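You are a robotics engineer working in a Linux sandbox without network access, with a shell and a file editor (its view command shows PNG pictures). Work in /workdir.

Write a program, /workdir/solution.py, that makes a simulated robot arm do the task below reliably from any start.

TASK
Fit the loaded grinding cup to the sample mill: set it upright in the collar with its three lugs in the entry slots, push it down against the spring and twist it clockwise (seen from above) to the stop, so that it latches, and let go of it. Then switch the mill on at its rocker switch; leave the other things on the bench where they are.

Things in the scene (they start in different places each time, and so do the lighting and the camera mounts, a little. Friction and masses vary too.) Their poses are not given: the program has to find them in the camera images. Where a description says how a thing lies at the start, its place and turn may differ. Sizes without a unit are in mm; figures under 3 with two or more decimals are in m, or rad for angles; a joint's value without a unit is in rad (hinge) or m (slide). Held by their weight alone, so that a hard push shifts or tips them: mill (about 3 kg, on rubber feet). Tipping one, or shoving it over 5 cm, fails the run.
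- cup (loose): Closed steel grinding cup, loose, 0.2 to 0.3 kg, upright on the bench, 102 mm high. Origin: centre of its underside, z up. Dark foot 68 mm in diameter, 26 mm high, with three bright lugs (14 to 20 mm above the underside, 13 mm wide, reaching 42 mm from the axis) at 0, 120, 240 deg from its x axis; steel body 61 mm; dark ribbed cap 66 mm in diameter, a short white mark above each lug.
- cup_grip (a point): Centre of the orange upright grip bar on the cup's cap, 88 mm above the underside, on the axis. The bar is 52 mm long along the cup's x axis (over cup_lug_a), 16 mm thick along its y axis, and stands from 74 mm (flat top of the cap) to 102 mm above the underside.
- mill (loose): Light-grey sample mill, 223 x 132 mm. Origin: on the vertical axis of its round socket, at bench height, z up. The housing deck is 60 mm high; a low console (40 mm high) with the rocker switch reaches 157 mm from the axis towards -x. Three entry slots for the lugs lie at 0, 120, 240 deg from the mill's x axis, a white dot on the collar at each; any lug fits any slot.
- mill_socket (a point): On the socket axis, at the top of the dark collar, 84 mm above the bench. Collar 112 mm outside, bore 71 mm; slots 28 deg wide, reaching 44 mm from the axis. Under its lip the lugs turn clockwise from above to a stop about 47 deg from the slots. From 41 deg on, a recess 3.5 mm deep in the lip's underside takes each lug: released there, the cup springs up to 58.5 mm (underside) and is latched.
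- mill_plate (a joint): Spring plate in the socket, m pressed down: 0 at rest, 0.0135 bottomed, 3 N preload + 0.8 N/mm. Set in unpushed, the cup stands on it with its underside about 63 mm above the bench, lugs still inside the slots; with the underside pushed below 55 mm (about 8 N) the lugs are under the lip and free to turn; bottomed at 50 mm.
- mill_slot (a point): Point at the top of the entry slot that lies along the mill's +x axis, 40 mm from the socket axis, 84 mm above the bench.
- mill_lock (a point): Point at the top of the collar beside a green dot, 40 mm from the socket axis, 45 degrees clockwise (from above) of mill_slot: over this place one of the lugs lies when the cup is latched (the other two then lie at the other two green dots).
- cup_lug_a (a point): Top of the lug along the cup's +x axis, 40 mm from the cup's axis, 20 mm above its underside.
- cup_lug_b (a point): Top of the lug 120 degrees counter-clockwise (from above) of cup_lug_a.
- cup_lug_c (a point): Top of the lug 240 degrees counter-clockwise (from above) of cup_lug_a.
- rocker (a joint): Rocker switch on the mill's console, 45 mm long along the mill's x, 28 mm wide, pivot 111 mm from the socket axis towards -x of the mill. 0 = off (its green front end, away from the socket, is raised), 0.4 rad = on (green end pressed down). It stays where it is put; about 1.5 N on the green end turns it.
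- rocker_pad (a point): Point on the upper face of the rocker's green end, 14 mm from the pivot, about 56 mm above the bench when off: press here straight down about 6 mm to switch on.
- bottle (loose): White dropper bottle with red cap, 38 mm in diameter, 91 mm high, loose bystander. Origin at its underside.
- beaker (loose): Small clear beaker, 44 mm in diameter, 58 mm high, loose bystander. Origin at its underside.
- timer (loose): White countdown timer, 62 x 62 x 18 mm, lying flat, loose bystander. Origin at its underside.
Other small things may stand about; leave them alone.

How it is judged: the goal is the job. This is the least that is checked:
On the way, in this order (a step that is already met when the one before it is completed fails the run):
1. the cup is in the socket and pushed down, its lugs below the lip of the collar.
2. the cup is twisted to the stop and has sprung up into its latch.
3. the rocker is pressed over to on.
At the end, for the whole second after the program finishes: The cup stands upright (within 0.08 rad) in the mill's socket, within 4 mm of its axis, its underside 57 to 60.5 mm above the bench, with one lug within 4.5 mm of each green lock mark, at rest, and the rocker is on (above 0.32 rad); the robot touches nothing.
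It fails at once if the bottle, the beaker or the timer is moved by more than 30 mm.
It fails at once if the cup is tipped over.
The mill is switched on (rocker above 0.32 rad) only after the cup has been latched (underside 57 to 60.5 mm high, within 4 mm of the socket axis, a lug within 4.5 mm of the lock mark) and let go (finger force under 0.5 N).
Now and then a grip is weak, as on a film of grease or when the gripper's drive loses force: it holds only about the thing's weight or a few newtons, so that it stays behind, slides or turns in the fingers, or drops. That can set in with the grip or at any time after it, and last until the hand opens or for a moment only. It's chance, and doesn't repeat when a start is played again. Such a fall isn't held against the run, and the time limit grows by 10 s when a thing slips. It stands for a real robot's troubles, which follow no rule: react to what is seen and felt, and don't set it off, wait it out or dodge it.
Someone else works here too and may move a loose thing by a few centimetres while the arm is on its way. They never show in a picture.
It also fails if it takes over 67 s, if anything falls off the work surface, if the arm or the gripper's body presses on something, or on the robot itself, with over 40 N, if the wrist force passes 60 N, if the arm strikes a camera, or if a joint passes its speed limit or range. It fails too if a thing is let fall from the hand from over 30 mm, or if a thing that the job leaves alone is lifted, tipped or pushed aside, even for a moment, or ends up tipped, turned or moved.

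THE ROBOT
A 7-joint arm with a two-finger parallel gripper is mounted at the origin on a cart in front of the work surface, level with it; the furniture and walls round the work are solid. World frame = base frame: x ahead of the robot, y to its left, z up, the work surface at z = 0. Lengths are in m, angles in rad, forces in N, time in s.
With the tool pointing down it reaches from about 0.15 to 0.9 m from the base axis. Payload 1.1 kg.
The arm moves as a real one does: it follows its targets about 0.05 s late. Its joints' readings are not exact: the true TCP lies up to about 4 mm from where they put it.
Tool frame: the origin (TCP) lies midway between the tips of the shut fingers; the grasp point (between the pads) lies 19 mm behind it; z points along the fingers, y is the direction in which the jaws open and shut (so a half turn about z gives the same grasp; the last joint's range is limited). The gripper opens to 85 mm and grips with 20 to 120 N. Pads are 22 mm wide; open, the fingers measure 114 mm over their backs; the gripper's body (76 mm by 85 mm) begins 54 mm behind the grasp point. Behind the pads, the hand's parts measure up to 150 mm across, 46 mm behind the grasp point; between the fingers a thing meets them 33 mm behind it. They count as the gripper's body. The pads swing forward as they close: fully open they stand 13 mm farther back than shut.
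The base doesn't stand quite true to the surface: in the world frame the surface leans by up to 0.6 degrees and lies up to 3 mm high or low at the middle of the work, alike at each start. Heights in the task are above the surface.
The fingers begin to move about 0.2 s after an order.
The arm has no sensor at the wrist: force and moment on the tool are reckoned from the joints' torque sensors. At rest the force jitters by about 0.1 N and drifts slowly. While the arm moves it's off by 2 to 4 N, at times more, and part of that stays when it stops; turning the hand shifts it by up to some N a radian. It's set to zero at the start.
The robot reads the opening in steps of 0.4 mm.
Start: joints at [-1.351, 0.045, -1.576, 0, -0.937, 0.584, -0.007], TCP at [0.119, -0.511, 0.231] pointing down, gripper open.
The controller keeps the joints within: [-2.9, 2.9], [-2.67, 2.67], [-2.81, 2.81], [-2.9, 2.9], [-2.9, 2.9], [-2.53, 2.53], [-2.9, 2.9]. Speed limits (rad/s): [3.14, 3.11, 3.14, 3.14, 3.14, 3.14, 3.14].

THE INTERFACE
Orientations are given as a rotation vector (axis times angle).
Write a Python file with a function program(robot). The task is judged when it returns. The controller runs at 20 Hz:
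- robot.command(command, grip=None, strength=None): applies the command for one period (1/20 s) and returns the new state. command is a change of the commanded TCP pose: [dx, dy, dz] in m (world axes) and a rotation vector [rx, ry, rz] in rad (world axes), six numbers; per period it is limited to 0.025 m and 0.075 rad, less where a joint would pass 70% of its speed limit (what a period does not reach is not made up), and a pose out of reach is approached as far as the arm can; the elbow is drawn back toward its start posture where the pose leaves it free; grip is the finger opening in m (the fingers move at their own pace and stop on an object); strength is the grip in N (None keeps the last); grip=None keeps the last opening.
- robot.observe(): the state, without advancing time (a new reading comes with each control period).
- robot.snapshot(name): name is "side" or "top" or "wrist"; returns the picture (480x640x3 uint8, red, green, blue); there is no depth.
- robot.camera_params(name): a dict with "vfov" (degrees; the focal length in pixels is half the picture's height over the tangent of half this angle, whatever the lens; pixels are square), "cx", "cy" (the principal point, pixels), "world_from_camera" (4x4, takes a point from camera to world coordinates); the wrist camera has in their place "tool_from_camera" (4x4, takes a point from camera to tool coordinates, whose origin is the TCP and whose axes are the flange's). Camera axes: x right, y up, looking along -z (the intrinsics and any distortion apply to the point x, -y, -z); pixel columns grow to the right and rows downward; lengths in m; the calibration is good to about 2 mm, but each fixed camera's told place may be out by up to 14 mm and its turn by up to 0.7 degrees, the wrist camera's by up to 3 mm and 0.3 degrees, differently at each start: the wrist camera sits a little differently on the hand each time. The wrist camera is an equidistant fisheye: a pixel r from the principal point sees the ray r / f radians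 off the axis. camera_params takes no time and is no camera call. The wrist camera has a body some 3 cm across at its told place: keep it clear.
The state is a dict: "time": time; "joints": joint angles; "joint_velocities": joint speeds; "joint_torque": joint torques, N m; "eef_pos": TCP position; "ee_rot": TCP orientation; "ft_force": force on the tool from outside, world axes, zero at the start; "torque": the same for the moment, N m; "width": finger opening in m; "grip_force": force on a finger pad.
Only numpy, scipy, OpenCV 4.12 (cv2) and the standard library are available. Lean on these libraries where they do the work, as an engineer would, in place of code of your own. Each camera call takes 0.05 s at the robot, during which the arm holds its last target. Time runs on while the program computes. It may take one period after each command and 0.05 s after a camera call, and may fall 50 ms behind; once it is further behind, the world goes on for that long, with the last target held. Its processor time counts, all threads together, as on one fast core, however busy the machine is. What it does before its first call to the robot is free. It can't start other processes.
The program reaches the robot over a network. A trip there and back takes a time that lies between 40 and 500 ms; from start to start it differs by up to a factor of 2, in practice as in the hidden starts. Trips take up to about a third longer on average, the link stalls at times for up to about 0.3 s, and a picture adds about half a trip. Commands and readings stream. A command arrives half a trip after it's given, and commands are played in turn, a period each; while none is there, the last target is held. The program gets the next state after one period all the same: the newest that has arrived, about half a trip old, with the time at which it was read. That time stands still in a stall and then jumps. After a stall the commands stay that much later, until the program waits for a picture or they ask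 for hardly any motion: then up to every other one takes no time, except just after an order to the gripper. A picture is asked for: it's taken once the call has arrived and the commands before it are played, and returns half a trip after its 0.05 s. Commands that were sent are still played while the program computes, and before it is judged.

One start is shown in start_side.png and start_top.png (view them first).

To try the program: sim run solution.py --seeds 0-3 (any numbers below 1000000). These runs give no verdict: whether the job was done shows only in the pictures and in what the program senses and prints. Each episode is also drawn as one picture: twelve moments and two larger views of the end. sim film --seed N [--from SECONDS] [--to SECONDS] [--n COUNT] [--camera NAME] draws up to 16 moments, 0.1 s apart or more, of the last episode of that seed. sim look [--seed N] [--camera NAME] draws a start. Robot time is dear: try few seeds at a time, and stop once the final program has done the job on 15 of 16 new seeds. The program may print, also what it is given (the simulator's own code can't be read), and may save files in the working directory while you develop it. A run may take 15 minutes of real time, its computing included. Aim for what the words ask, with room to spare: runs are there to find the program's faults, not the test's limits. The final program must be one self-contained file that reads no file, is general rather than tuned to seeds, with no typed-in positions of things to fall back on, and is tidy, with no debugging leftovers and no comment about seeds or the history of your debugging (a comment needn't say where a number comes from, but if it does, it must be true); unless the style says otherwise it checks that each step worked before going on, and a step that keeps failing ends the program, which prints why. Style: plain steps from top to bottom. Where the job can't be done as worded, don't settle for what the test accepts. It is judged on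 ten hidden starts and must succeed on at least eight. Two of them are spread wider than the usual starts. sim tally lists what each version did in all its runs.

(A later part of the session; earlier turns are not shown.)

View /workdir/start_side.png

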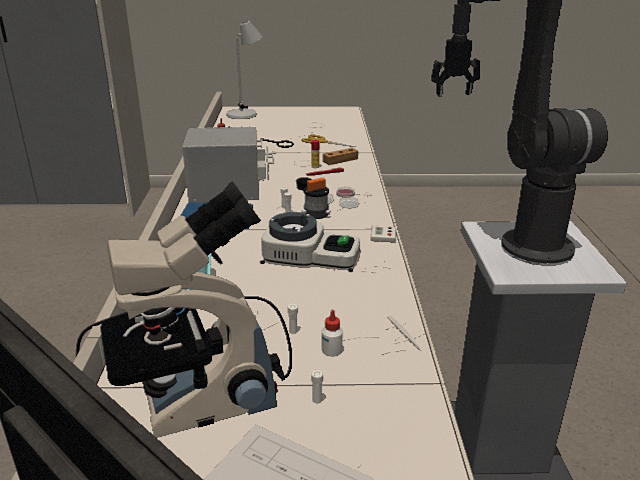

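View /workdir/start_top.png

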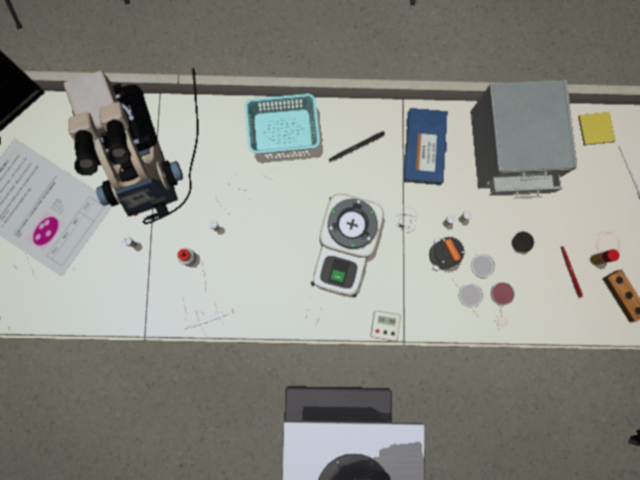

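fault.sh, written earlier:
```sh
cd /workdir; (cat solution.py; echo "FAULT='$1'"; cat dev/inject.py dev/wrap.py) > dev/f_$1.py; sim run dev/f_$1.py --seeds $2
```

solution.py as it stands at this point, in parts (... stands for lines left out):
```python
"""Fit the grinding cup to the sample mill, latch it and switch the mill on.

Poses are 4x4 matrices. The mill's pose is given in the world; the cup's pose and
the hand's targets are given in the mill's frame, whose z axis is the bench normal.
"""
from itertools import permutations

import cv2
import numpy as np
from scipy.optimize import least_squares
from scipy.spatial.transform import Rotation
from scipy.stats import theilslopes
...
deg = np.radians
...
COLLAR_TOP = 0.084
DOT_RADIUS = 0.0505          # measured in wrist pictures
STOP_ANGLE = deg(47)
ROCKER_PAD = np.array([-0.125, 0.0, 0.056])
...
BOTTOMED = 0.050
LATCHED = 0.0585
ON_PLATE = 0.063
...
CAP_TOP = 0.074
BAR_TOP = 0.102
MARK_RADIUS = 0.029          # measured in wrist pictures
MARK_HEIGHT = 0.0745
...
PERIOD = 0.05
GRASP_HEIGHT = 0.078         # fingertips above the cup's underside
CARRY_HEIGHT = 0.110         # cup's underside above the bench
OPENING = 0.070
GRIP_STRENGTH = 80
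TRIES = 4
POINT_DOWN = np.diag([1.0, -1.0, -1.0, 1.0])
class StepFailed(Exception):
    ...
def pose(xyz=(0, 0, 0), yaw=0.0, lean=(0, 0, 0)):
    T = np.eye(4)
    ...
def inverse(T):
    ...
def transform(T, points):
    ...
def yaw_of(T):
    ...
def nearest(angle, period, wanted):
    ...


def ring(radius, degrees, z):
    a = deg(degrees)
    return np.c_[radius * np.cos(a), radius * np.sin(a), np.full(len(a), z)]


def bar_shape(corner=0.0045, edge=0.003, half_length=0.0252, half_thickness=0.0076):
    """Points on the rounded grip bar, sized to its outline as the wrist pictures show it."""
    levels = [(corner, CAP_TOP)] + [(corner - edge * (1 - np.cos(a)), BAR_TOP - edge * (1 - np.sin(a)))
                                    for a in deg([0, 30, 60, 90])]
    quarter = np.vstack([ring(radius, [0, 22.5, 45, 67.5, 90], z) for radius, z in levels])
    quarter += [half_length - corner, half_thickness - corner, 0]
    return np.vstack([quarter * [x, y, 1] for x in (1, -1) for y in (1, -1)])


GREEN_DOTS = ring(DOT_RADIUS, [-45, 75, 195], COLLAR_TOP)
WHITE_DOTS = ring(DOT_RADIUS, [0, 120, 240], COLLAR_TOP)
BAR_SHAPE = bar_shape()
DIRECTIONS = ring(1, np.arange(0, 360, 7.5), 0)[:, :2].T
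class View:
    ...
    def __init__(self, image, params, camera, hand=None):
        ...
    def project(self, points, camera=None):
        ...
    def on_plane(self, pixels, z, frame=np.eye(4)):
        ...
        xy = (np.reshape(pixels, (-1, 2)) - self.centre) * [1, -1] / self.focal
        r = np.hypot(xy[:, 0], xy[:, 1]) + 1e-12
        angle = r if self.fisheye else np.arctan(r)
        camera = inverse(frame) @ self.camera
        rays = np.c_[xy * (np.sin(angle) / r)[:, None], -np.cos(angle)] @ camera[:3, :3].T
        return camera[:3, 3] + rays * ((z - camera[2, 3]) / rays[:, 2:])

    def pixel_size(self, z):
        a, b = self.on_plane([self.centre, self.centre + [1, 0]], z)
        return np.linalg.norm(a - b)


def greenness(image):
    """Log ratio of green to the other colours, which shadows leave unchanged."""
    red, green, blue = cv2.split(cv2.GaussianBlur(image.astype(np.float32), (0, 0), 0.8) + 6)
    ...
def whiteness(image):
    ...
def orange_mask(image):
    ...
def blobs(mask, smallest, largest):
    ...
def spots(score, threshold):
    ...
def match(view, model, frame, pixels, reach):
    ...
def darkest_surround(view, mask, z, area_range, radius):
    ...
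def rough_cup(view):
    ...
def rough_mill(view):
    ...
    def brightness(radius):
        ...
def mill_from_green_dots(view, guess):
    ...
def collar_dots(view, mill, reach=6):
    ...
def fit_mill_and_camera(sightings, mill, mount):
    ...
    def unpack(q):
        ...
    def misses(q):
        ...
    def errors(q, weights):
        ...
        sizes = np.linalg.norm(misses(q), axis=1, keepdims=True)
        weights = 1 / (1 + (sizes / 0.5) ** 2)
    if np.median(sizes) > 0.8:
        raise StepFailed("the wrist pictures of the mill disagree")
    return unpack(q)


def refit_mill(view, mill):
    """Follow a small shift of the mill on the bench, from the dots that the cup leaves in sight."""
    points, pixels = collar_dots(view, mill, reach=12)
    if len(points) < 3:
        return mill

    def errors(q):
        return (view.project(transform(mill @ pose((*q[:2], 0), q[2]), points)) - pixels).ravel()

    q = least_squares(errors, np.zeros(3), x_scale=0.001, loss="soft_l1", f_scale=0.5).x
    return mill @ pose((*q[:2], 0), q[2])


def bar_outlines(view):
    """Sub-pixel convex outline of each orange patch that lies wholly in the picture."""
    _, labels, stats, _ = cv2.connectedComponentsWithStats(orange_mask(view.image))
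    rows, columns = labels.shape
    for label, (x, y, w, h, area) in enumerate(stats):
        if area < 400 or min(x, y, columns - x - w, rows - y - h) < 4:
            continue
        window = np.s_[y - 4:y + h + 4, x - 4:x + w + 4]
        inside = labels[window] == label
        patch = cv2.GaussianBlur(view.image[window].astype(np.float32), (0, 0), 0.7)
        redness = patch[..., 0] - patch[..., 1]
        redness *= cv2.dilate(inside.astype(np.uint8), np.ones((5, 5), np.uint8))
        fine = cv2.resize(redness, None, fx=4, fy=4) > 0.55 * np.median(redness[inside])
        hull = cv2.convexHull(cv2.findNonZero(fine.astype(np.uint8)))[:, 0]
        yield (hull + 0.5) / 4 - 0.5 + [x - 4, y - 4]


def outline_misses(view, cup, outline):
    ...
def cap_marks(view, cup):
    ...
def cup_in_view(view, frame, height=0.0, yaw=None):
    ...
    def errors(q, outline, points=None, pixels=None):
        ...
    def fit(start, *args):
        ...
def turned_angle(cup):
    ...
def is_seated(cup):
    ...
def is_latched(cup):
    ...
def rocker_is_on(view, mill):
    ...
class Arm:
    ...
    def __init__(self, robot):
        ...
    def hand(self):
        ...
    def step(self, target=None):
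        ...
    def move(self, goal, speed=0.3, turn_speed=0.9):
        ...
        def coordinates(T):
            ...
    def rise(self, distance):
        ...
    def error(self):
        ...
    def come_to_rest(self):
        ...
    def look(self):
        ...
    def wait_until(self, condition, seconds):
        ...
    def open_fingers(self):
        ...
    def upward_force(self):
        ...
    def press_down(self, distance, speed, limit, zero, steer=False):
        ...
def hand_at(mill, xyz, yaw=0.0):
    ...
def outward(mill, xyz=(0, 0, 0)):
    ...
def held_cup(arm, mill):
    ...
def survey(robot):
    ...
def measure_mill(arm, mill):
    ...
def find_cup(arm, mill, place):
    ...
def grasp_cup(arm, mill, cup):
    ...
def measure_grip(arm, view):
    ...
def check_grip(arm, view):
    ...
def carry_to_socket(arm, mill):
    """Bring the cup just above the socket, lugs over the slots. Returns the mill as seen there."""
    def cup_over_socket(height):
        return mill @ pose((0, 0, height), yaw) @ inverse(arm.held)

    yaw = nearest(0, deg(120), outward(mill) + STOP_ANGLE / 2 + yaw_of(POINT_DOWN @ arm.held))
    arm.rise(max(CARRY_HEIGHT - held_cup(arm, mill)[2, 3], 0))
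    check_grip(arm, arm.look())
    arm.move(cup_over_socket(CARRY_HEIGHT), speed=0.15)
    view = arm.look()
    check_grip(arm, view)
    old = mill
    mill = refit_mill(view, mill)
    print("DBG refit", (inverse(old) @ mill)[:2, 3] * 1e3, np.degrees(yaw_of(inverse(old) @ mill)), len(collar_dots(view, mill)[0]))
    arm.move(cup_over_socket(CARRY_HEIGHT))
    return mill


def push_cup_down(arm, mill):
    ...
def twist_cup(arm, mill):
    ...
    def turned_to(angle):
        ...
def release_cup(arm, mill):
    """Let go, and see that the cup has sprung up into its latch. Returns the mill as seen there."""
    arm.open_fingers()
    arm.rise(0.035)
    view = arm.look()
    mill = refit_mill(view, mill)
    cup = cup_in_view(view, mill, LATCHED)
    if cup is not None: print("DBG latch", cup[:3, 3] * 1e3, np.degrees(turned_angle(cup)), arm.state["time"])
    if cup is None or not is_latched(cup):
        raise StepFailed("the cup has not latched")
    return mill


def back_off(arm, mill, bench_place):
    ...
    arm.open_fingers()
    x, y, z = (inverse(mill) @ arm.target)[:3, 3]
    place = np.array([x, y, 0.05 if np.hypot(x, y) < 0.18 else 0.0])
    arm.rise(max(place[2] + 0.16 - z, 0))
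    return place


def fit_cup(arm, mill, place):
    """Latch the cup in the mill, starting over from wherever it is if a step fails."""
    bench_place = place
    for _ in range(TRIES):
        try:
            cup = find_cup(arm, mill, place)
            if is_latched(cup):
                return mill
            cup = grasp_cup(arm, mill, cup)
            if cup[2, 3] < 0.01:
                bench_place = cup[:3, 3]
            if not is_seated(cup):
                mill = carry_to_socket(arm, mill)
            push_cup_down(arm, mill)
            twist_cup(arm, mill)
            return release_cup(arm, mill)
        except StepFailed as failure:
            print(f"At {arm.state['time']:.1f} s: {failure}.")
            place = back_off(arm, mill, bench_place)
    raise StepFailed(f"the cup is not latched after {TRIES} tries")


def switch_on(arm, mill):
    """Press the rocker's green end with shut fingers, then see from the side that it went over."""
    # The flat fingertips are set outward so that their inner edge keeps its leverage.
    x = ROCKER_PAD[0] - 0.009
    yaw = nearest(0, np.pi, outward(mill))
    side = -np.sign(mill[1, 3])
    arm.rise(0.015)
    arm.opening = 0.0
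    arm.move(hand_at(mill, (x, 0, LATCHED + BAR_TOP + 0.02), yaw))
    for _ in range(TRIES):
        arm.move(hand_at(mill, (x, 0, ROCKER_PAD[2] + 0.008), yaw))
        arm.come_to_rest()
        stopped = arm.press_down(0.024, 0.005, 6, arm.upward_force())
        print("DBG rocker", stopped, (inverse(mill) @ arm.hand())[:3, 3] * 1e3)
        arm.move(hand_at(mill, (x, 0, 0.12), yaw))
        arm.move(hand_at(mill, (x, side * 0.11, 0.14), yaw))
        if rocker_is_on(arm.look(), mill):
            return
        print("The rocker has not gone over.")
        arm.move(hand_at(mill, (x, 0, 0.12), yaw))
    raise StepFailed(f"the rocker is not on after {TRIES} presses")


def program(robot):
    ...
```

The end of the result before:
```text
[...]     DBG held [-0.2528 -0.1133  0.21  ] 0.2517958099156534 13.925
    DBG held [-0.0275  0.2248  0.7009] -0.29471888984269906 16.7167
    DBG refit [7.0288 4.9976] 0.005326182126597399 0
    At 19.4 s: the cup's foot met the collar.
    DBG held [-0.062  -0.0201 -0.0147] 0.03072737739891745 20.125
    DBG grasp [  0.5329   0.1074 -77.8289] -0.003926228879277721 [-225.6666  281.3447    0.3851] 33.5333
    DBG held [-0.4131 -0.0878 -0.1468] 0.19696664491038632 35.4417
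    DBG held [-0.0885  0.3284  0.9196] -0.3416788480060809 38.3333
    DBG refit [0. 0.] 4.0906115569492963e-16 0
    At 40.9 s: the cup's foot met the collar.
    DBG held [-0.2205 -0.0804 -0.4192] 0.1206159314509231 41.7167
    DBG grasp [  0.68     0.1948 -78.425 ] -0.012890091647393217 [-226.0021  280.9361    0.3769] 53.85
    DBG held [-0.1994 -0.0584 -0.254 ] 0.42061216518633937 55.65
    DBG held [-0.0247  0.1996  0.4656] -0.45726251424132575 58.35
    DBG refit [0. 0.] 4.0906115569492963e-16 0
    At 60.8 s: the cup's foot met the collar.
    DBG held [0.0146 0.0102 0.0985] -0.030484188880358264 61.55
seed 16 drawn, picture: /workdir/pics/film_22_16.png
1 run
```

```bash
cd /workdir; python3 - <<'E'
import re
s=open('solution.py').read()
def rep(a,b):
    global s
    assert s.count(a)==1,a
    s=s.replace(a,b)
def between(a,b,new):
    global s
    s=s[:s.index(a)]+new+s[s.index(b):]
between('def refit_mill','def bar_outlines','''def refit_mill(view, mill):
    """Follow a shift of the mill on the bench, from the dots that the cup leaves in sight."""
    guess = mill
    points, pixels = match(view, GREEN_DOTS, mill, spots(greenness(view.image), 0.25), 45)
    if len(points):
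        guess = mill @ pose((view.on_plane(pixels, COLLAR_TOP, mill) - points).mean(axis=0))
    points, pixels = collar_dots(view, guess, reach=10)
    if len(points) < 3:
        return mill

    def errors(q):
        return (view.project(transform(guess @ pose((*q[:2], 0), q[2]), points)) - pixels).ravel()

    q = least_squares(errors, np.zeros(3), x_scale=0.001, loss="soft_l1", f_scale=0.5).x
    return guess @ pose((*q[:2], 0), q[2])


''')
s=''.join(l for l in s.splitlines(True) if 'DBG' not in l)
rep("    old = mill\n","")
rep("        stopped = arm.press_down(0.024","        arm.press_down(0.024")
rep('''        raise StepFailed("the cup has not latched")
''','''        raise StepFailed("the cup has not latched")
    print(f"Cup latched: turned {np.degrees(turned_angle(cup)):.1f} deg, "
          f"underside at {cup[2, 3] * 1000:.1f} mm.")
''')
rep('''    def pixel_size(self, z):
''','''    def pixel_size(self, z):
        """The width that the central pixel covers at world height z."""
''')
rep('''def bar_shape(corner=0.0045, edge=0.003, half_length=0.0252, half_thickness=0.0076):
    """Points on the rounded grip bar, sized to its outline as the wrist pictures show it."""
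    levels = [(corner, CAP_TOP)] + [(corner - edge * (1 - np.cos(a)), BAR_TOP - edge * (1 - np.sin(a)))
                                    for a in deg([0, 30, 60, 90])]
''','''def bar_shape():
    """Points on the rounded grip bar, sized to its outline as the wrist pictures show it."""
    half_length, half_thickness, corner, edge = 0.0252, 0.0076, 0.0045, 0.003
    levels = [(corner, CAP_TOP)]
    for a in deg([0, 30, 60, 90]):
        levels.append((corner - edge * (1 - np.cos(a)), BAR_TOP - edge * (1 - np.sin(a))))
''')
rep('''Poses are 4x4 matrices. The mill's pose is given in the world; the cup's pose and
the hand's targets are given in the mill's frame, whose z axis is the bench normal.
''','''The steps are listed in program(), at the end. Poses are 4x4 matrices. The poses of the mill
and the hand are in the world; the cup's is in the mill's frame, whose z axis is the bench normal.
''')
between('def fit_cup(','def switch_on','''def fit_cup(arm, mill, place):
    """Latch the cup in the mill, starting over from wherever it is if a step fails."""
    bench_place = place
    for _ in range(TRIES):
        try:
            cup = find_cup(arm, mill, place)
            if is_latched(cup):
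                return mill
            cup = grasp_cup(arm, mill, cup)
            if cup[2, 3] < 0.01:
                bench_place = cup[:3, 3]
            if not is_seated(cup):
                mill = carry_to_socket(arm, mill)
            push_cup_down(arm, mill)
            twist_cup(arm, mill)
            return release_cup(arm, mill)
        except StepFailed as failure:
            print(f"At {arm.state['time']:.1f} s: {failure}.")
            place = back_off(arm, mill, bench_place)
    raise StepFailed(f"the cup is not latched after {TRIES} tries")


''')
open('solution.py','w').write(s)
E
cat solution.py; awk 'length>100' solution.py; python3 -m pyflakes solution.py
sed -i "s/            m=f(v,m)\n//" dev/inject.py; bash dev/fault.sh miss 16
```

```text
"""Fit the grinding cup to the sample mill, latch it and switch the mill on.

The steps are listed in program(), at the end. Poses are 4x4 matrices. The poses of the mill
and the hand are in the world; the cup's is in the mill's frame, whose z axis is the bench normal.
"""
from itertools import permutations

import cv2
import numpy as np
from scipy.optimize import least_squares
from scipy.spatial.transform import Rotation
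from scipy.stats import theilslopes

cv2.setNumThreads(1)
deg = np.radians

# The mill.
COLLAR_TOP = 0.084
DOT_RADIUS = 0.0505          # measured in wrist pictures
STOP_ANGLE = deg(47)
ROCKER_PAD = np.array([-0.125, 0.0, 0.056])

# Heights of the cup's underside in the socket.
BOTTOMED = 0.050
LATCHED = 0.0585
ON_PLATE = 0.063

# The cup.
CAP_TOP = 0.074
BAR_TOP = 0.102
MARK_RADIUS = 0.029          # measured in wrist pictures
MARK_HEIGHT = 0.0745

# How the job is done.
PERIOD = 0.05
GRASP_HEIGHT = 0.078         # fingertips above the cup's underside
CARRY_HEIGHT = 0.110         # cup's underside above the bench
OPENING = 0.070
GRIP_STRENGTH = 80
TRIES = 4

POINT_DOWN = np.diag([1.0, -1.0, -1.0, 1.0])


class StepFailed(Exception):
    """A step did not give the result it should."""


# ---------------------------------------------------------------- geometry

def pose(xyz=(0, 0, 0), yaw=0.0, lean=(0, 0, 0)):
    T = np.eye(4)
    T[:3, :3] = cv2.Rodrigues(np.array(lean, float))[0] @ cv2.Rodrigues(np.array([0.0, 0.0, yaw]))[0]
    T[:3, 3] = xyz
    return T


def inverse(T):
    return np.linalg.inv(T)


def transform(T, points):
    return np.asarray(points) @ T[:3, :3].T + T[:3, 3]


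def yaw_of(T):
    return np.arctan2(T[1, 0], T[0, 0])


def nearest(angle, period, wanted):
    """The angle + k * period that lies closest to the wanted one."""
    return angle + period * np.round((wanted - angle) / period)


def ring(radius, degrees, z):
    a = deg(degrees)
    return np.c_[radius * np.cos(a), radius * np.sin(a), np.full(len(a), z)]


def bar_shape():
    """Points on the rounded grip bar, sized to its outline as the wrist pictures show it."""
    half_length, half_thickness, corner, edge = 0.0252, 0.0076, 0.0045, 0.003
    levels = [(corner, CAP_TOP)]
    for a in deg([0, 30, 60, 90]):
        levels.append((corner - edge * (1 - np.cos(a)), BAR_TOP - edge * (1 - np.sin(a))))
    quarter = np.vstack([ring(radius, [0, 22.5, 45, 67.5, 90], z) for radius, z in levels])
    quarter += [half_length - corner, half_thickness - corner, 0]
    return np.vstack([quarter * [x, y, 1] for x in (1, -1) for y in (1, -1)])


GREEN_DOTS = ring(DOT_RADIUS, [-45, 75, 195], COLLAR_TOP)
WHITE_DOTS = ring(DOT_RADIUS, [0, 120, 240], COLLAR_TOP)
BAR_SHAPE = bar_shape()
DIRECTIONS = ring(1, np.arange(0, 360, 7.5), 0)[:, :2].T


# ---------------------------------------------------------------- pictures

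class View:
    """A picture together with the pose of the camera that took it."""

    def __init__(self, image, params, camera, hand=None):
        self.image = image
        self.camera = camera
        self.hand = hand
        self.fisheye = hand is not None
        self.focal = image.shape[0] / 2 / np.tan(deg(params["vfov"]) / 2)
        self.centre = np.array([params["cx"], params["cy"]])

    def project(self, points, camera=None):
        p = transform(inverse(self.camera if camera is None else camera), points)
        r = np.hypot(p[..., 0], p[..., 1]) + 1e-12
        off_axis = np.arctan2(r, -p[..., 2]) if self.fisheye else r / -p[..., 2]
        return self.centre + (self.focal * off_axis / r)[..., None] * p[..., :2] * [1, -1]

    def on_plane(self, pixels, z, frame=np.eye(4)):
        """Where the pixels' rays meet the plane at height z of a frame, in that frame."""
        xy = (np.reshape(pixels, (-1, 2)) - self.centre) * [1, -1] / self.focal
        r = np.hypot(xy[:, 0], xy[:, 1]) + 1e-12
        angle = r if self.fisheye else np.arctan(r)
        camera = inverse(frame) @ self.camera
        rays = np.c_[xy * (np.sin(angle) / r)[:, None], -np.cos(angle)] @ camera[:3, :3].T
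        return camera[:3, 3] + rays * ((z - camera[2, 3]) / rays[:, 2:])

    def pixel_size(self, z):
        """The width that the central pixel covers at world height z."""
        a, b = self.on_plane([self.centre, self.centre + [1, 0]], z)
        return np.linalg.norm(a - b)


def greenness(image):
    """Log ratio of green to the other colours, which shadows leave unchanged."""
    red, green, blue = cv2.split(cv2.GaussianBlur(image.astype(np.float32), (0, 0), 0.8) + 6)
    return np.log(green / np.maximum(red, blue))


def whiteness(image):
    """Log contrast of small pale patches to their surroundings."""
    red, green, blue = cv2.split(cv2.GaussianBlur(image.astype(np.float32), (0, 0), 0.6) + 8)
    level = np.log(np.minimum(np.minimum(red, green), blue))
    return cv2.morphologyEx(level, cv2.MORPH_TOPHAT, np.ones((17, 17), np.uint8))


def orange_mask(image):
    hsv = cv2.cvtColor(cv2.blur(image, (3, 3)), cv2.COLOR_RGB2HSV)
    return cv2.inRange(hsv, (5, 120, 40), (22, 255, 255))


def blobs(mask, smallest, largest):
    """Centre and area, in pixels, of each connected patch within the size limits."""
    _, _, stats, centres = cv2.connectedComponentsWithStats(mask.astype(np.uint8))
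    areas = stats[1:, cv2.CC_STAT_AREA]
    keep = (areas >= smallest) & (areas <= largest)
    return centres[1:][keep], areas[keep]


def spots(score, threshold):
    """Sub-pixel centres of the small compact peaks of a score picture."""
    _, labels, stats, _ = cv2.connectedComponentsWithStats((score > threshold).astype(np.uint8))
    found = []
    for label, (x, y, w, h, area) in enumerate(stats):
        if not (10 <= area <= 260 and area > 0.45 * w * h and max(w, h) < 2.5 * min(w, h)):
            continue
        x0, y0 = max(x - 1, 0), max(y - 1, 0)
        window = np.s_[y0:y + h + 1, x0:x + w + 1]
        inside = labels[window] == label
        near = cv2.dilate(inside.astype(np.uint8), np.ones((3, 3), np.uint8))
        level = score[window] / np.median(score[window][inside])
        m = cv2.moments((np.clip(level / 0.4 - 1, 0, 1) * near).astype(np.float32))
        found.append((x0 + m["m10"] / m["m00"], y0 + m["m01"] / m["m00"]))
    return np.reshape(found, (-1, 2))


def match(view, model, frame, pixels, reach):
    """The model points that have one of the pixels close by, and those pixels."""
    if len(pixels) == 0:
        return model[:0], pixels
    gaps = np.linalg.norm(view.project(transform(frame, model))[:, None] - pixels, axis=2)
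    close = gaps.min(axis=1) < reach
    return model[close], pixels[gaps.argmin(axis=1)[close]]


# ---------------------------------------------------------------- finding things

def darkest_surround(view, mask, z, area_range, radius):
    """The place within reach of the patch of this size that lies on the darkest ground."""
    size = view.pixel_size(z)
    centres, _ = blobs(mask, *(np.array(area_range) / size ** 2))
    brightness = view.image.max(axis=2).astype(np.float32)
    best, darkest = None, np.inf
    for place in view.on_plane(centres, z):
        around = view.project(place + ring(radius, np.arange(0, 360, 10), 0)).astype(np.float32)
        level = cv2.remap(brightness, around[None], None, cv2.INTER_LINEAR, borderValue=255).mean()
        if np.hypot(*place[:2]) < 0.9 and level < darkest:
            best, darkest = place, level
    return best


def rough_cup(view):
    """The cup's rough place in the world, or None: an orange bar on a dark cap."""
    place = darkest_surround(view, orange_mask(view.image), 0.095, (450e-6, 2000e-6), 0.024)
    return None if place is None else place * [1, 1, 0]


def rough_mill(view):
    """The mill's rough pose, or None: a green rocker and, beside it, a dark ring."""
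    pad = darkest_surround(view, greenness(view.image) > 0.25, ROCKER_PAD[2],
                           (300e-6, 1200e-6), 0.023)
    if pad is None:
        return None
    yaws = np.arange(-180, 180, 2)
    centres = pad * [1, 1, 0] + ring(-ROCKER_PAD[0], yaws, COLLAR_TOP)
    grey = cv2.cvtColor(view.image, cv2.COLOR_RGB2GRAY).astype(np.float32)

    def brightness(radius):
        points = view.project(centres[:, None] + ring(radius, np.arange(0, 360, 10), 0))
        return cv2.remap(grey, points.astype(np.float32), None, cv2.INTER_LINEAR).mean(axis=1)

    best = np.argmax(brightness(0.018) + brightness(0.061) - brightness(0.038) - brightness(0.050))
    return pose(centres[best] * [1, 1, 0], deg(yaws[best]))


def mill_from_green_dots(view, guess):
    """The mill's pose from the triangle of green dots; the guess tells which dot is which."""
    points = view.on_plane(spots(greenness(view.image), 0.25), COLLAR_TOP, guess)[:, :2] @ [1, 1j]
    model = GREEN_DOTS[:, :2] @ [1, 1j]
    for dots in permutations(points[np.abs(points) < 0.13], 3):
        centre = np.mean(dots)
        turn = np.angle(np.vdot(model, dots - centre))
        if abs(turn) < deg(40) and np.abs(centre + model * np.exp(1j * turn) - dots).max() < 0.004:
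            return guess @ pose((centre.real, centre.imag, 0), turn)
    return None


def collar_dots(view, mill, reach=6):
    """The collar's dots that the picture shows: points of the mill, and their pixels."""
    green = match(view, GREEN_DOTS, mill, spots(greenness(view.image), 0.25), reach)
    white = match(view, WHITE_DOTS, mill, spots(whiteness(view.image), 0.55), reach)
    return np.vstack([green[0], white[0]]), np.vstack([green[1], white[1]])


def fit_mill_and_camera(sightings, mill, mount):
    """Fit the mill's pose and the wrist camera's mount to dots seen at several hand turns."""
    def unpack(q):
        return mill @ pose(q[:3], lean=q[3:6]), mount @ pose(q[6:9], lean=q[9:])

    def misses(q):
        new_mill, new_mount = unpack(q)
        return np.vstack([view.project(transform(new_mill, points), view.hand @ new_mount) - pixels
                          for view, points, pixels in sightings])

    def errors(q, weights):
        return np.r_[(misses(q) * weights).ravel() / 0.2,
                     q[3:5] / 0.012, q[6:9] / 0.0015, q[9:] / 0.003]

    q, weights = np.zeros(12), 1.0
    for _ in range(3):
        q = least_squares(errors, q, args=(weights,), method="lm", x_scale=0.001, xtol=1e-3).x
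        sizes = np.linalg.norm(misses(q), axis=1, keepdims=True)
        weights = 1 / (1 + (sizes / 0.5) ** 2)
    if np.median(sizes) > 0.8:
        raise StepFailed("the wrist pictures of the mill disagree")
    return unpack(q)


def refit_mill(view, mill):
    """Follow a shift of the mill on the bench, from the dots that the cup leaves in sight."""
    guess = mill
    points, pixels = match(view, GREEN_DOTS, mill, spots(greenness(view.image), 0.25), 45)
    if len(points):
        guess = mill @ pose((view.on_plane(pixels, COLLAR_TOP, mill) - points).mean(axis=0))
    points, pixels = collar_dots(view, guess, reach=10)
    if len(points) < 3:
        return mill

    def errors(q):
        return (view.project(transform(guess @ pose((*q[:2], 0), q[2]), points)) - pixels).ravel()

    q = least_squares(errors, np.zeros(3), x_scale=0.001, loss="soft_l1", f_scale=0.5).x
    return guess @ pose((*q[:2], 0), q[2])


def bar_outlines(view):
    """Sub-pixel convex outline of each orange patch that lies wholly in the picture."""
    _, labels, stats, _ = cv2.connectedComponentsWithStats(orange_mask(view.image))
    rows, columns = labels.shape
    for label, (x, y, w, h, area) in enumerate(stats):
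        if area < 400 or min(x, y, columns - x - w, rows - y - h) < 4:
            continue
        window = np.s_[y - 4:y + h + 4, x - 4:x + w + 4]
        inside = labels[window] == label
        patch = cv2.GaussianBlur(view.image[window].astype(np.float32), (0, 0), 0.7)
        redness = patch[..., 0] - patch[..., 1]
        redness *= cv2.dilate(inside.astype(np.uint8), np.ones((5, 5), np.uint8))
        fine = cv2.resize(redness, None, fx=4, fy=4) > 0.55 * np.median(redness[inside])
        hull = cv2.convexHull(cv2.findNonZero(fine.astype(np.uint8)))[:, 0]
        yield (hull + 0.5) / 4 - 0.5 + [x - 4, y - 4]


def outline_misses(view, cup, outline):
    """By how many pixels the bar of a cup at this world pose passes the outline, all round."""
    model = view.project(transform(cup, BAR_SHAPE))
    return (model @ DIRECTIONS).max(axis=0) - (outline @ DIRECTIONS).max(axis=0)


def cap_marks(view, cup):
    """The white marks found where a cup at this world pose has them: its points, and their pixels."""
    cell = 0.0002
    along, across = np.meshgrid(np.arange(-26, 27) * cell, np.arange(-24, 25) * cell)
    template = np.pad(np.ones((15, 25), np.float32), ((7, 7), (7, 3)))
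    template = cv2.GaussianBlur(template, (0, 0), 1.2)
    pale = view.image.min(axis=2).astype(np.float32)
    points, pixels = [], []
    for angle in deg([0, 120, 240]):
        mark = pose(yaw=angle) @ pose((MARK_RADIUS, 0, MARK_HEIGHT))
        grid = view.project(transform(cup @ mark, np.dstack([along, across, 0 * along])))
        patch = cv2.remap(pale, grid.astype(np.float32), None, cv2.INTER_LINEAR)
        scores = cv2.matchTemplate(patch, template, cv2.TM_CCOEFF_NORMED)
        _, best, _, (column, row) = cv2.minMaxLoc(scores)
        centre = row + 14, column + 19
        if best > 0.75 and patch[centre] > 1.6 * np.percentile(patch, 25) + 10:
            points.append(mark[:3, 3])
            pixels.append(grid[centre])
    return np.reshape(points, (-1, 3)), np.reshape(pixels, (-1, 2))


def cup_in_view(view, frame, height=0.0, yaw=None):
    """The pose of the cup standing upright in a frame, or None. The height is a first guess.

    The bar's outline gives the pose but for a half turn. The marks on the cap settle that,
    unless the yaw is roughly known, and refine the pose.
    """
    def errors(q, outline, points=None, pixels=None):
        cup = frame @ pose(q[:3], q[3])
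        misses = outline_misses(view, cup, outline)
        if points is None:
            return misses
        return np.r_[misses / 3, (view.project(transform(cup, points)) - pixels).ravel() / 0.2]

    def fit(start, *args):
        return least_squares(errors, start, args=args, x_scale=[1, 1, 3, 30], loss="soft_l1",
                             xtol=1e-4, ftol=1e-3, max_nfev=20).x

    for outline in bar_outlines(view):
        flat = view.on_plane(outline, height + 0.09, frame)[:, :2].astype(np.float32)
        centre, (length, width), angle = cv2.minAreaRect(flat)
        if not 0.03 < max(length, width) < 0.13:
            continue
        q = fit([*centre, height, deg(angle if length > width else angle + 90)], outline)
        if np.abs(errors(q, outline)).mean() > 1.5:
            continue
        yaws = [q[3], q[3] + np.pi] if yaw is None else [nearest(q[3], np.pi, yaw)]
        marks = [cap_marks(view, frame @ pose(q[:3], turn)) for turn in yaws]
        counts = [len(points) for points, _ in marks]
        if counts.count(max(counts)) == 1:
            end = np.argmax(counts)
< truncated lines 357-424 >
...ise StepFailed("the cup slipped out of the fingers")

    def move(self, goal, speed=0.3, turn_speed=0.9):
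        """Move in a straight line, never turning through 180 degrees, where the last joint ends."""
        def coordinates(T):
            return np.r_[T[:3, 3], Rotation.from_matrix((T @ POINT_DOWN)[:3, :3]).as_euler("xyz")]

        start = coordinates(self.target)
        change = coordinates(goal) - start
        distance = np.linalg.norm(change[:3])
        seconds = max(distance / speed, abs(change[5]) / turn_speed, 2.5 * np.sqrt(distance), 0.1)
        steps = int(np.ceil(seconds / PERIOD))
        for i in range(1, steps + 1):
            q = start + change * (1 - np.cos(np.pi * i / steps)) / 2
            self.step(pose(q[:3], lean=Rotation.from_euler("xyz", q[3:]).as_rotvec()) @ POINT_DOWN)

    def rise(self, distance):
        self.move(self.target @ pose((0, 0, -distance)))

    def error(self):
        """How far the held cup's underside, or else the fingertips, are from their target."""
        point = np.zeros(3) if self.held is None else self.held[:3, 3]
        return transform(self.target, point) - transform(self.hand(), point)

    def come_to_rest(self):
        for _ in range(50):
            self.step()
            turn = Rotation.from_matrix((inverse(self.target) @ self.hand())[:3, :3]).magnitude()
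            if (np.linalg.norm(self.error()) < 0.008 and turn < 0.03
                    and np.abs(self.state["joint_velocities"]).max() < 0.015):
                return
        raise StepFailed("the arm does not come to rest at its target")

    def look(self):
        self.come_to_rest()
        image = self.robot.snapshot("wrist")
        self.state = self.robot.observe()
        return View(image, self.lens, self.hand() @ self.mount, self.hand())

    def wait_until(self, condition, seconds):
        for _ in range(round(seconds / PERIOD)):
            self.step()
            if condition(self.state):
                return True
        return False

    def open_fingers(self):
        self.held = None
        self.opening = OPENING
        if not self.wait_until(lambda state: state["width"] > OPENING - 0.005, 3):
            raise StepFailed("the fingers do not open")

    def upward_force(self):
        return self.state["ft_force"][2]

    def press_down(self, distance, speed, limit, zero, steer=False):
        """Go down by a distance. If stopped, or if the force passes the limit, return True.

        The target never leads the hand by more than a few millimetres, so late readings
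        cannot let the force run away. Steering trims away the sideways error on the way.
        """
        start, gone = self.target, 0.0
        most_lead = 0.0045 + limit / 5000
        last_reading = last_advance = self.state["time"]
        while gone < distance:
            now, lead = self.state["time"], -self.error()[2]
            if self.upward_force() - zero > limit or now - last_advance > 1.0:
                self.step(self.target @ pose((0, 0, -lead - 0.0015)))
                return True
            if lead < most_lead:
                gone = min(gone + speed * PERIOD, distance)
                last_advance = now
            if steer and now > last_reading:
                self.trim[:2] = np.clip(self.trim[:2] + 0.08 * self.error()[:2], -0.004, 0.004)
            last_reading = now
            self.step(start @ pose((0, 0, gone)))
        return False


def hand_at(mill, xyz, yaw=0.0):
    return mill @ pose(xyz, yaw) @ POINT_DOWN


def outward(mill, xyz=(0, 0, 0)):
    """The hand's turn, in the mill's frame, that puts the last joint in the middle of its range."""
    x, y, _ = transform(mill, xyz)
    return np.arctan2(y, x) - yaw_of(mill)


def held_cup(arm, mill):
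    return inverse(mill) @ arm.hand() @ arm.held


# ---------------------------------------------------------------- the steps

def survey(robot):
    """Rough places from the overhead camera: the mill's pose, and the cup's place beside it."""
    params = robot.camera_params("top")
    for _ in range(TRIES):
        view = View(robot.snapshot("top"), params, np.array(params["world_from_camera"]))
        mill, cup = rough_mill(view), rough_cup(view)
        if mill is not None and cup is not None:
            return mill, transform(inverse(mill), cup)
    raise StepFailed("the overhead camera does not find both the mill and the cup")


def measure_mill(arm, mill):
    """Look at the collar at three turns of the hand, which also calibrates the wrist camera."""
    sightings = []
    for height, turn in [(0.19, -60), (0.15, 0), (0.15, 60), (0.18, 25), (0.16, -30)]:
        arm.move(hand_at(mill, (0, 0, height), outward(mill) + deg(turn)) @ pose((-0.012, 0, 0)))
        view = arm.look()
        seen = mill_from_green_dots(view, mill)
        if seen is not None:
            mill = seen
            sightings.append((view, *collar_dots(view, mill)))
        if len(sightings) == 3:
            mill, arm.mount = fit_mill_and_camera(sightings, mill, arm.mount)
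            return mill
    raise StepFailed("the wrist camera does not find the collar's dots")


def find_cup(arm, mill, place):
    """Look for the cup from above a place, from other angles if need be."""
    for height, turn in [(0.17, 0), (0.21, 45), (0.17, -45)]:
        yaw = outward(mill, place) + deg(turn)
        arm.move(hand_at(mill, place + [0, 0, height], yaw) @ pose((-0.025, 0, 0)))
        view = arm.look()
        cup = cup_in_view(view, mill)
        if cup is not None:
            return cup
        rough = rough_cup(view)
        if rough is not None:
            place = np.r_[transform(inverse(mill), rough)[:2], place[2]]
    raise StepFailed("the wrist camera finds no upright cup")


def grasp_cup(arm, mill, cup):
    """Grip the bar, looking again on the way in case the cup is moved. Returns the cup's pose."""
    yaw = outward(mill, cup[:3, 3])
    for _ in range(TRIES):
        yaw = nearest(yaw_of(cup), np.pi, yaw)
        arm.move(hand_at(mill, cup[:3, 3] + [0, 0, BAR_TOP + 0.008], yaw))
        before, cup = cup, cup_in_view(arm.look(), mill, cup[2, 3])
        if cup is None:
            raise StepFailed("the cup is no longer under the hand")
        if np.linalg.norm((cup - before)[:3, 3]) < 0.008:
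            break

    arm.move(hand_at(mill, cup[:3, 3] + [0, 0, BAR_TOP + 0.004], nearest(yaw_of(cup), np.pi, yaw)))
    if arm.press_down(BAR_TOP + 0.004 - GRASP_HEIGHT, 0.022, 8, arm.upward_force(), steer=True):
        raise StepFailed("the fingers met something on the way down to the bar")
    view = arm.look()
    cup = cup_in_view(view, mill, cup[2, 3])
    if cup is None:
        raise StepFailed("the cup is not between the fingers")
    seen = inverse(view.hand @ POINT_DOWN) @ mill @ cup
    end = nearest(0, np.pi, yaw_of(seen))
    if np.abs(seen[:3, 3] + [0, 0, GRASP_HEIGHT]).max() > 0.005 or abs(yaw_of(seen) - end) > deg(6):
        raise StepFailed("the bar is not centred between the fingers")

    arm.opening = 0.0
    firm = arm.wait_until(lambda state: state["grip_force"] > 0.7 * GRIP_STRENGTH, 1.6)
    if not firm or not 0.011 < arm.state["width"] < 0.019:
        raise StepFailed("the fingers have no firm grip on the bar")
    arm.held = POINT_DOWN @ pose(seen[:3, 3] * [1, 0, 1], end)
    return cup


def measure_grip(arm, view):
    """Update how the cup sits in the hand. Returns its shift since last time, or None if unseen."""
    expected = POINT_DOWN @ arm.held
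    seen = cup_in_view(view, view.hand @ POINT_DOWN, expected[2, 3], yaw_of(expected))
    if seen is None:
        return None
    if seen[2, 3] < -BAR_TOP:
        arm.held = None
        raise StepFailed("the cup has been left behind")
    # Along the bar, the picture from before the fingers closed is the better measure.
    arm.held = POINT_DOWN @ pose((expected[0, 3], *seen[1:3, 3]), yaw_of(seen))
    return inverse(expected) @ seen


def check_grip(arm, view):
    """The cup may have sunk a little in the fingers, but must not have shifted or turned."""
    shift = measure_grip(arm, view)
    if shift is None:
        raise StepFailed("the cup is not seen upright in the hand")
    if (arm.held[2, 3] > GRASP_HEIGHT + 0.013 or np.hypot(*shift[:2, 3]) > 0.003
            or abs(yaw_of(shift)) > deg(5)):
        raise StepFailed("the cup has slipped in the fingers")


def carry_to_socket(arm, mill):
    """Bring the cup just above the socket, lugs over the slots. Returns the mill as seen there."""
    def cup_over_socket(height):
        return mill @ pose((0, 0, height), yaw) @ inverse(arm.held)

    yaw = nearest(0, deg(120), outward(mill) + STOP_ANGLE / 2 + yaw_of(POINT_DOWN @ arm.held))
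    arm.rise(max(CARRY_HEIGHT - held_cup(arm, mill)[2, 3], 0))
    check_grip(arm, arm.look())
    arm.move(cup_over_socket(CARRY_HEIGHT), speed=0.15)
    view = arm.look()
    check_grip(arm, view)
    mill = refit_mill(view, mill)
    arm.move(cup_over_socket(CARRY_HEIGHT))
    return mill


def push_cup_down(arm, mill):
    """Lower the cup into the socket and against the spring until the plate bottoms."""
    zero = arm.upward_force()
    # Joint friction makes the hand swerve as it sets off, so it goes down in one steady run.
    to_bore = held_cup(arm, mill)[2, 3] - (COLLAR_TOP - 0.008)
    if to_bore > 0 and arm.press_down(to_bore, 0.013, 7, zero, steer=True):
        raise StepFailed("the cup's foot met the collar")
    # The spring gives up to 14 N. The extra travel allows for the bar sliding in the fingers.
    travel = held_cup(arm, mill)[2, 3] - BOTTOMED + 0.02
    if not arm.press_down(travel, 0.013, 19, zero):
        raise StepFailed("the spring plate was not felt")
    if held_cup(arm, mill)[2, 3] > BOTTOMED + 0.004:
        check_grip(arm, arm.look())
    if held_cup(arm, mill)[2, 3] > BOTTOMED + 0.004:
        raise StepFailed("the cup stopped before its lugs were under the lip")


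def twist_cup(arm, mill):
    """Turn the cup clockwise about its axis: briskly most of the way, then slowly to the stop."""
    def turned_to(angle):
        return cup @ pose(yaw=start - angle) @ inverse(arm.held)

    cup = arm.target @ arm.held
    start = turned_angle(inverse(mill) @ cup)
    slow_from = max(STOP_ANGLE - deg(5), start)
    arm.move(turned_to(slow_from), turn_speed=0.5)
    arm.come_to_rest()
    zero = arm.state["torque"][2]
    for angle in np.arange(slow_from, STOP_ANGLE + deg(7), deg(0.25)):
        arm.step(turned_to(angle))
        if arm.state["torque"][2] - zero > 0.35:
            arm.step(turned_to(turned_angle(held_cup(arm, mill))))
            return
    print("The stop was not felt; the picture will tell whether the cup got there.")


def release_cup(arm, mill):
    """Let go, and see that the cup has sprung up into its latch. Returns the mill as seen there."""
    arm.open_fingers()
    arm.rise(0.035)
    view = arm.look()
    mill = refit_mill(view, mill)
    cup = cup_in_view(view, mill, LATCHED)
    if cup is None or not is_latched(cup):
        raise StepFailed("the cup has not latched")
    print(f"Cup latched: turned {np.degrees(turned_angle(cup)):.1f} deg, "
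          f"underside at {cup[2, 3] * 1000:.1f} mm.")
    return mill


def back_off(arm, mill, bench_place):
    """After a failed step: leave the cup where it can stand, and lift the open hand clear.

    Returns the place from which to look for the cup again.
    """
    try:
        if arm.held is not None and not is_seated(held_cup(arm, mill)):
            arm.rise(max(CARRY_HEIGHT - held_cup(arm, mill)[2, 3], 0))
            measure_grip(arm, arm.look())
            yaw = yaw_of(held_cup(arm, mill))
            for height in (CARRY_HEIGHT, 0.026):
                arm.move(mill @ pose(bench_place + [0, 0, height], yaw) @ inverse(arm.held), 0.15)
            arm.come_to_rest()
            arm.press_down(0.035, 0.015, 6, arm.upward_force())
    except StepFailed as failure:
        print(f"While setting the cup down: {failure}.")
    arm.open_fingers()
    x, y, z = (inverse(mill) @ arm.target)[:3, 3]
    place = np.array([x, y, 0.05 if np.hypot(x, y) < 0.18 else 0.0])
    arm.rise(max(place[2] + 0.16 - z, 0))
    return place


def fit_cup(arm, mill, place):
    """Latch the cup in the mill, starting over from wherever it is if a step fails."""
    bench_place = place
    for _ in range(TRIES):
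        try:
            cup = find_cup(arm, mill, place)
            if is_latched(cup):
                return mill
            cup = grasp_cup(arm, mill, cup)
            if cup[2, 3] < 0.01:
                bench_place = cup[:3, 3]
            if not is_seated(cup):
                mill = carry_to_socket(arm, mill)
            push_cup_down(arm, mill)
            twist_cup(arm, mill)
            return release_cup(arm, mill)
        except StepFailed as failure:
            print(f"At {arm.state['time']:.1f} s: {failure}.")
            place = back_off(arm, mill, bench_place)
    raise StepFailed(f"the cup is not latched after {TRIES} tries")


def switch_on(arm, mill):
    """Press the rocker's green end with shut fingers, then see from the side that it went over."""
    # The flat fingertips are set outward so that their inner edge keeps its leverage.
    x = ROCKER_PAD[0] - 0.009
    yaw = nearest(0, np.pi, outward(mill))
    side = -np.sign(mill[1, 3])
    arm.rise(0.015)
    arm.opening = 0.0
    arm.move(hand_at(mill, (x, 0, LATCHED + BAR_TOP + 0.02), yaw))
    for _ in range(TRIES):
        arm.move(hand_at(mill, (x, 0, ROCKER_PAD[2] + 0.008), yaw))
        arm.come_to_rest()
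        arm.press_down(0.024, 0.005, 6, arm.upward_force())
        arm.move(hand_at(mill, (x, 0, 0.12), yaw))
        arm.move(hand_at(mill, (x, side * 0.11, 0.14), yaw))
        if rocker_is_on(arm.look(), mill):
            return
        print("The rocker has not gone over.")
        arm.move(hand_at(mill, (x, 0, 0.12), yaw))
    raise StepFailed(f"the rocker is not on after {TRIES} presses")


def program(robot):
    arm = Arm(robot)
    try:
        mill, cup_place = survey(robot)
        mill = measure_mill(arm, mill)
        mill = fit_cup(arm, mill, cup_place)
        switch_on(arm, mill)
        print("Done: the cup is latched and the mill is on.")
    except StepFailed as failure:
        print(f"Giving up: {failure}.")
    T[:3, :3] = cv2.Rodrigues(np.array(lean, float))[0] @ cv2.Rodrigues(np.array([0.0, 0.0, yaw]))[0]
    """The white marks found where a cup at this world pose has them: its points, and their pixels."""
seed 16: ran (55.94 s, 0.19 s of it while the program computed)
  peaks (forces smoothed over 0.04 s; joint_speed as a share of its limit): {'wrist_N': 32.72, 'joint_speed': 0.43}; upsets: ['cup was moved 20 mm at 7.5 s']
  printed:
    At 19.1 s: the cup's foot met the collar.
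    Cup latched: turned 46.9 deg, underside at 57.4 mm.
    Done: the cup is latched and the mill is on.
    LOG 46577
seed 16 drawn, picture: /workdir/pics/film_23_16.png
1 run
```

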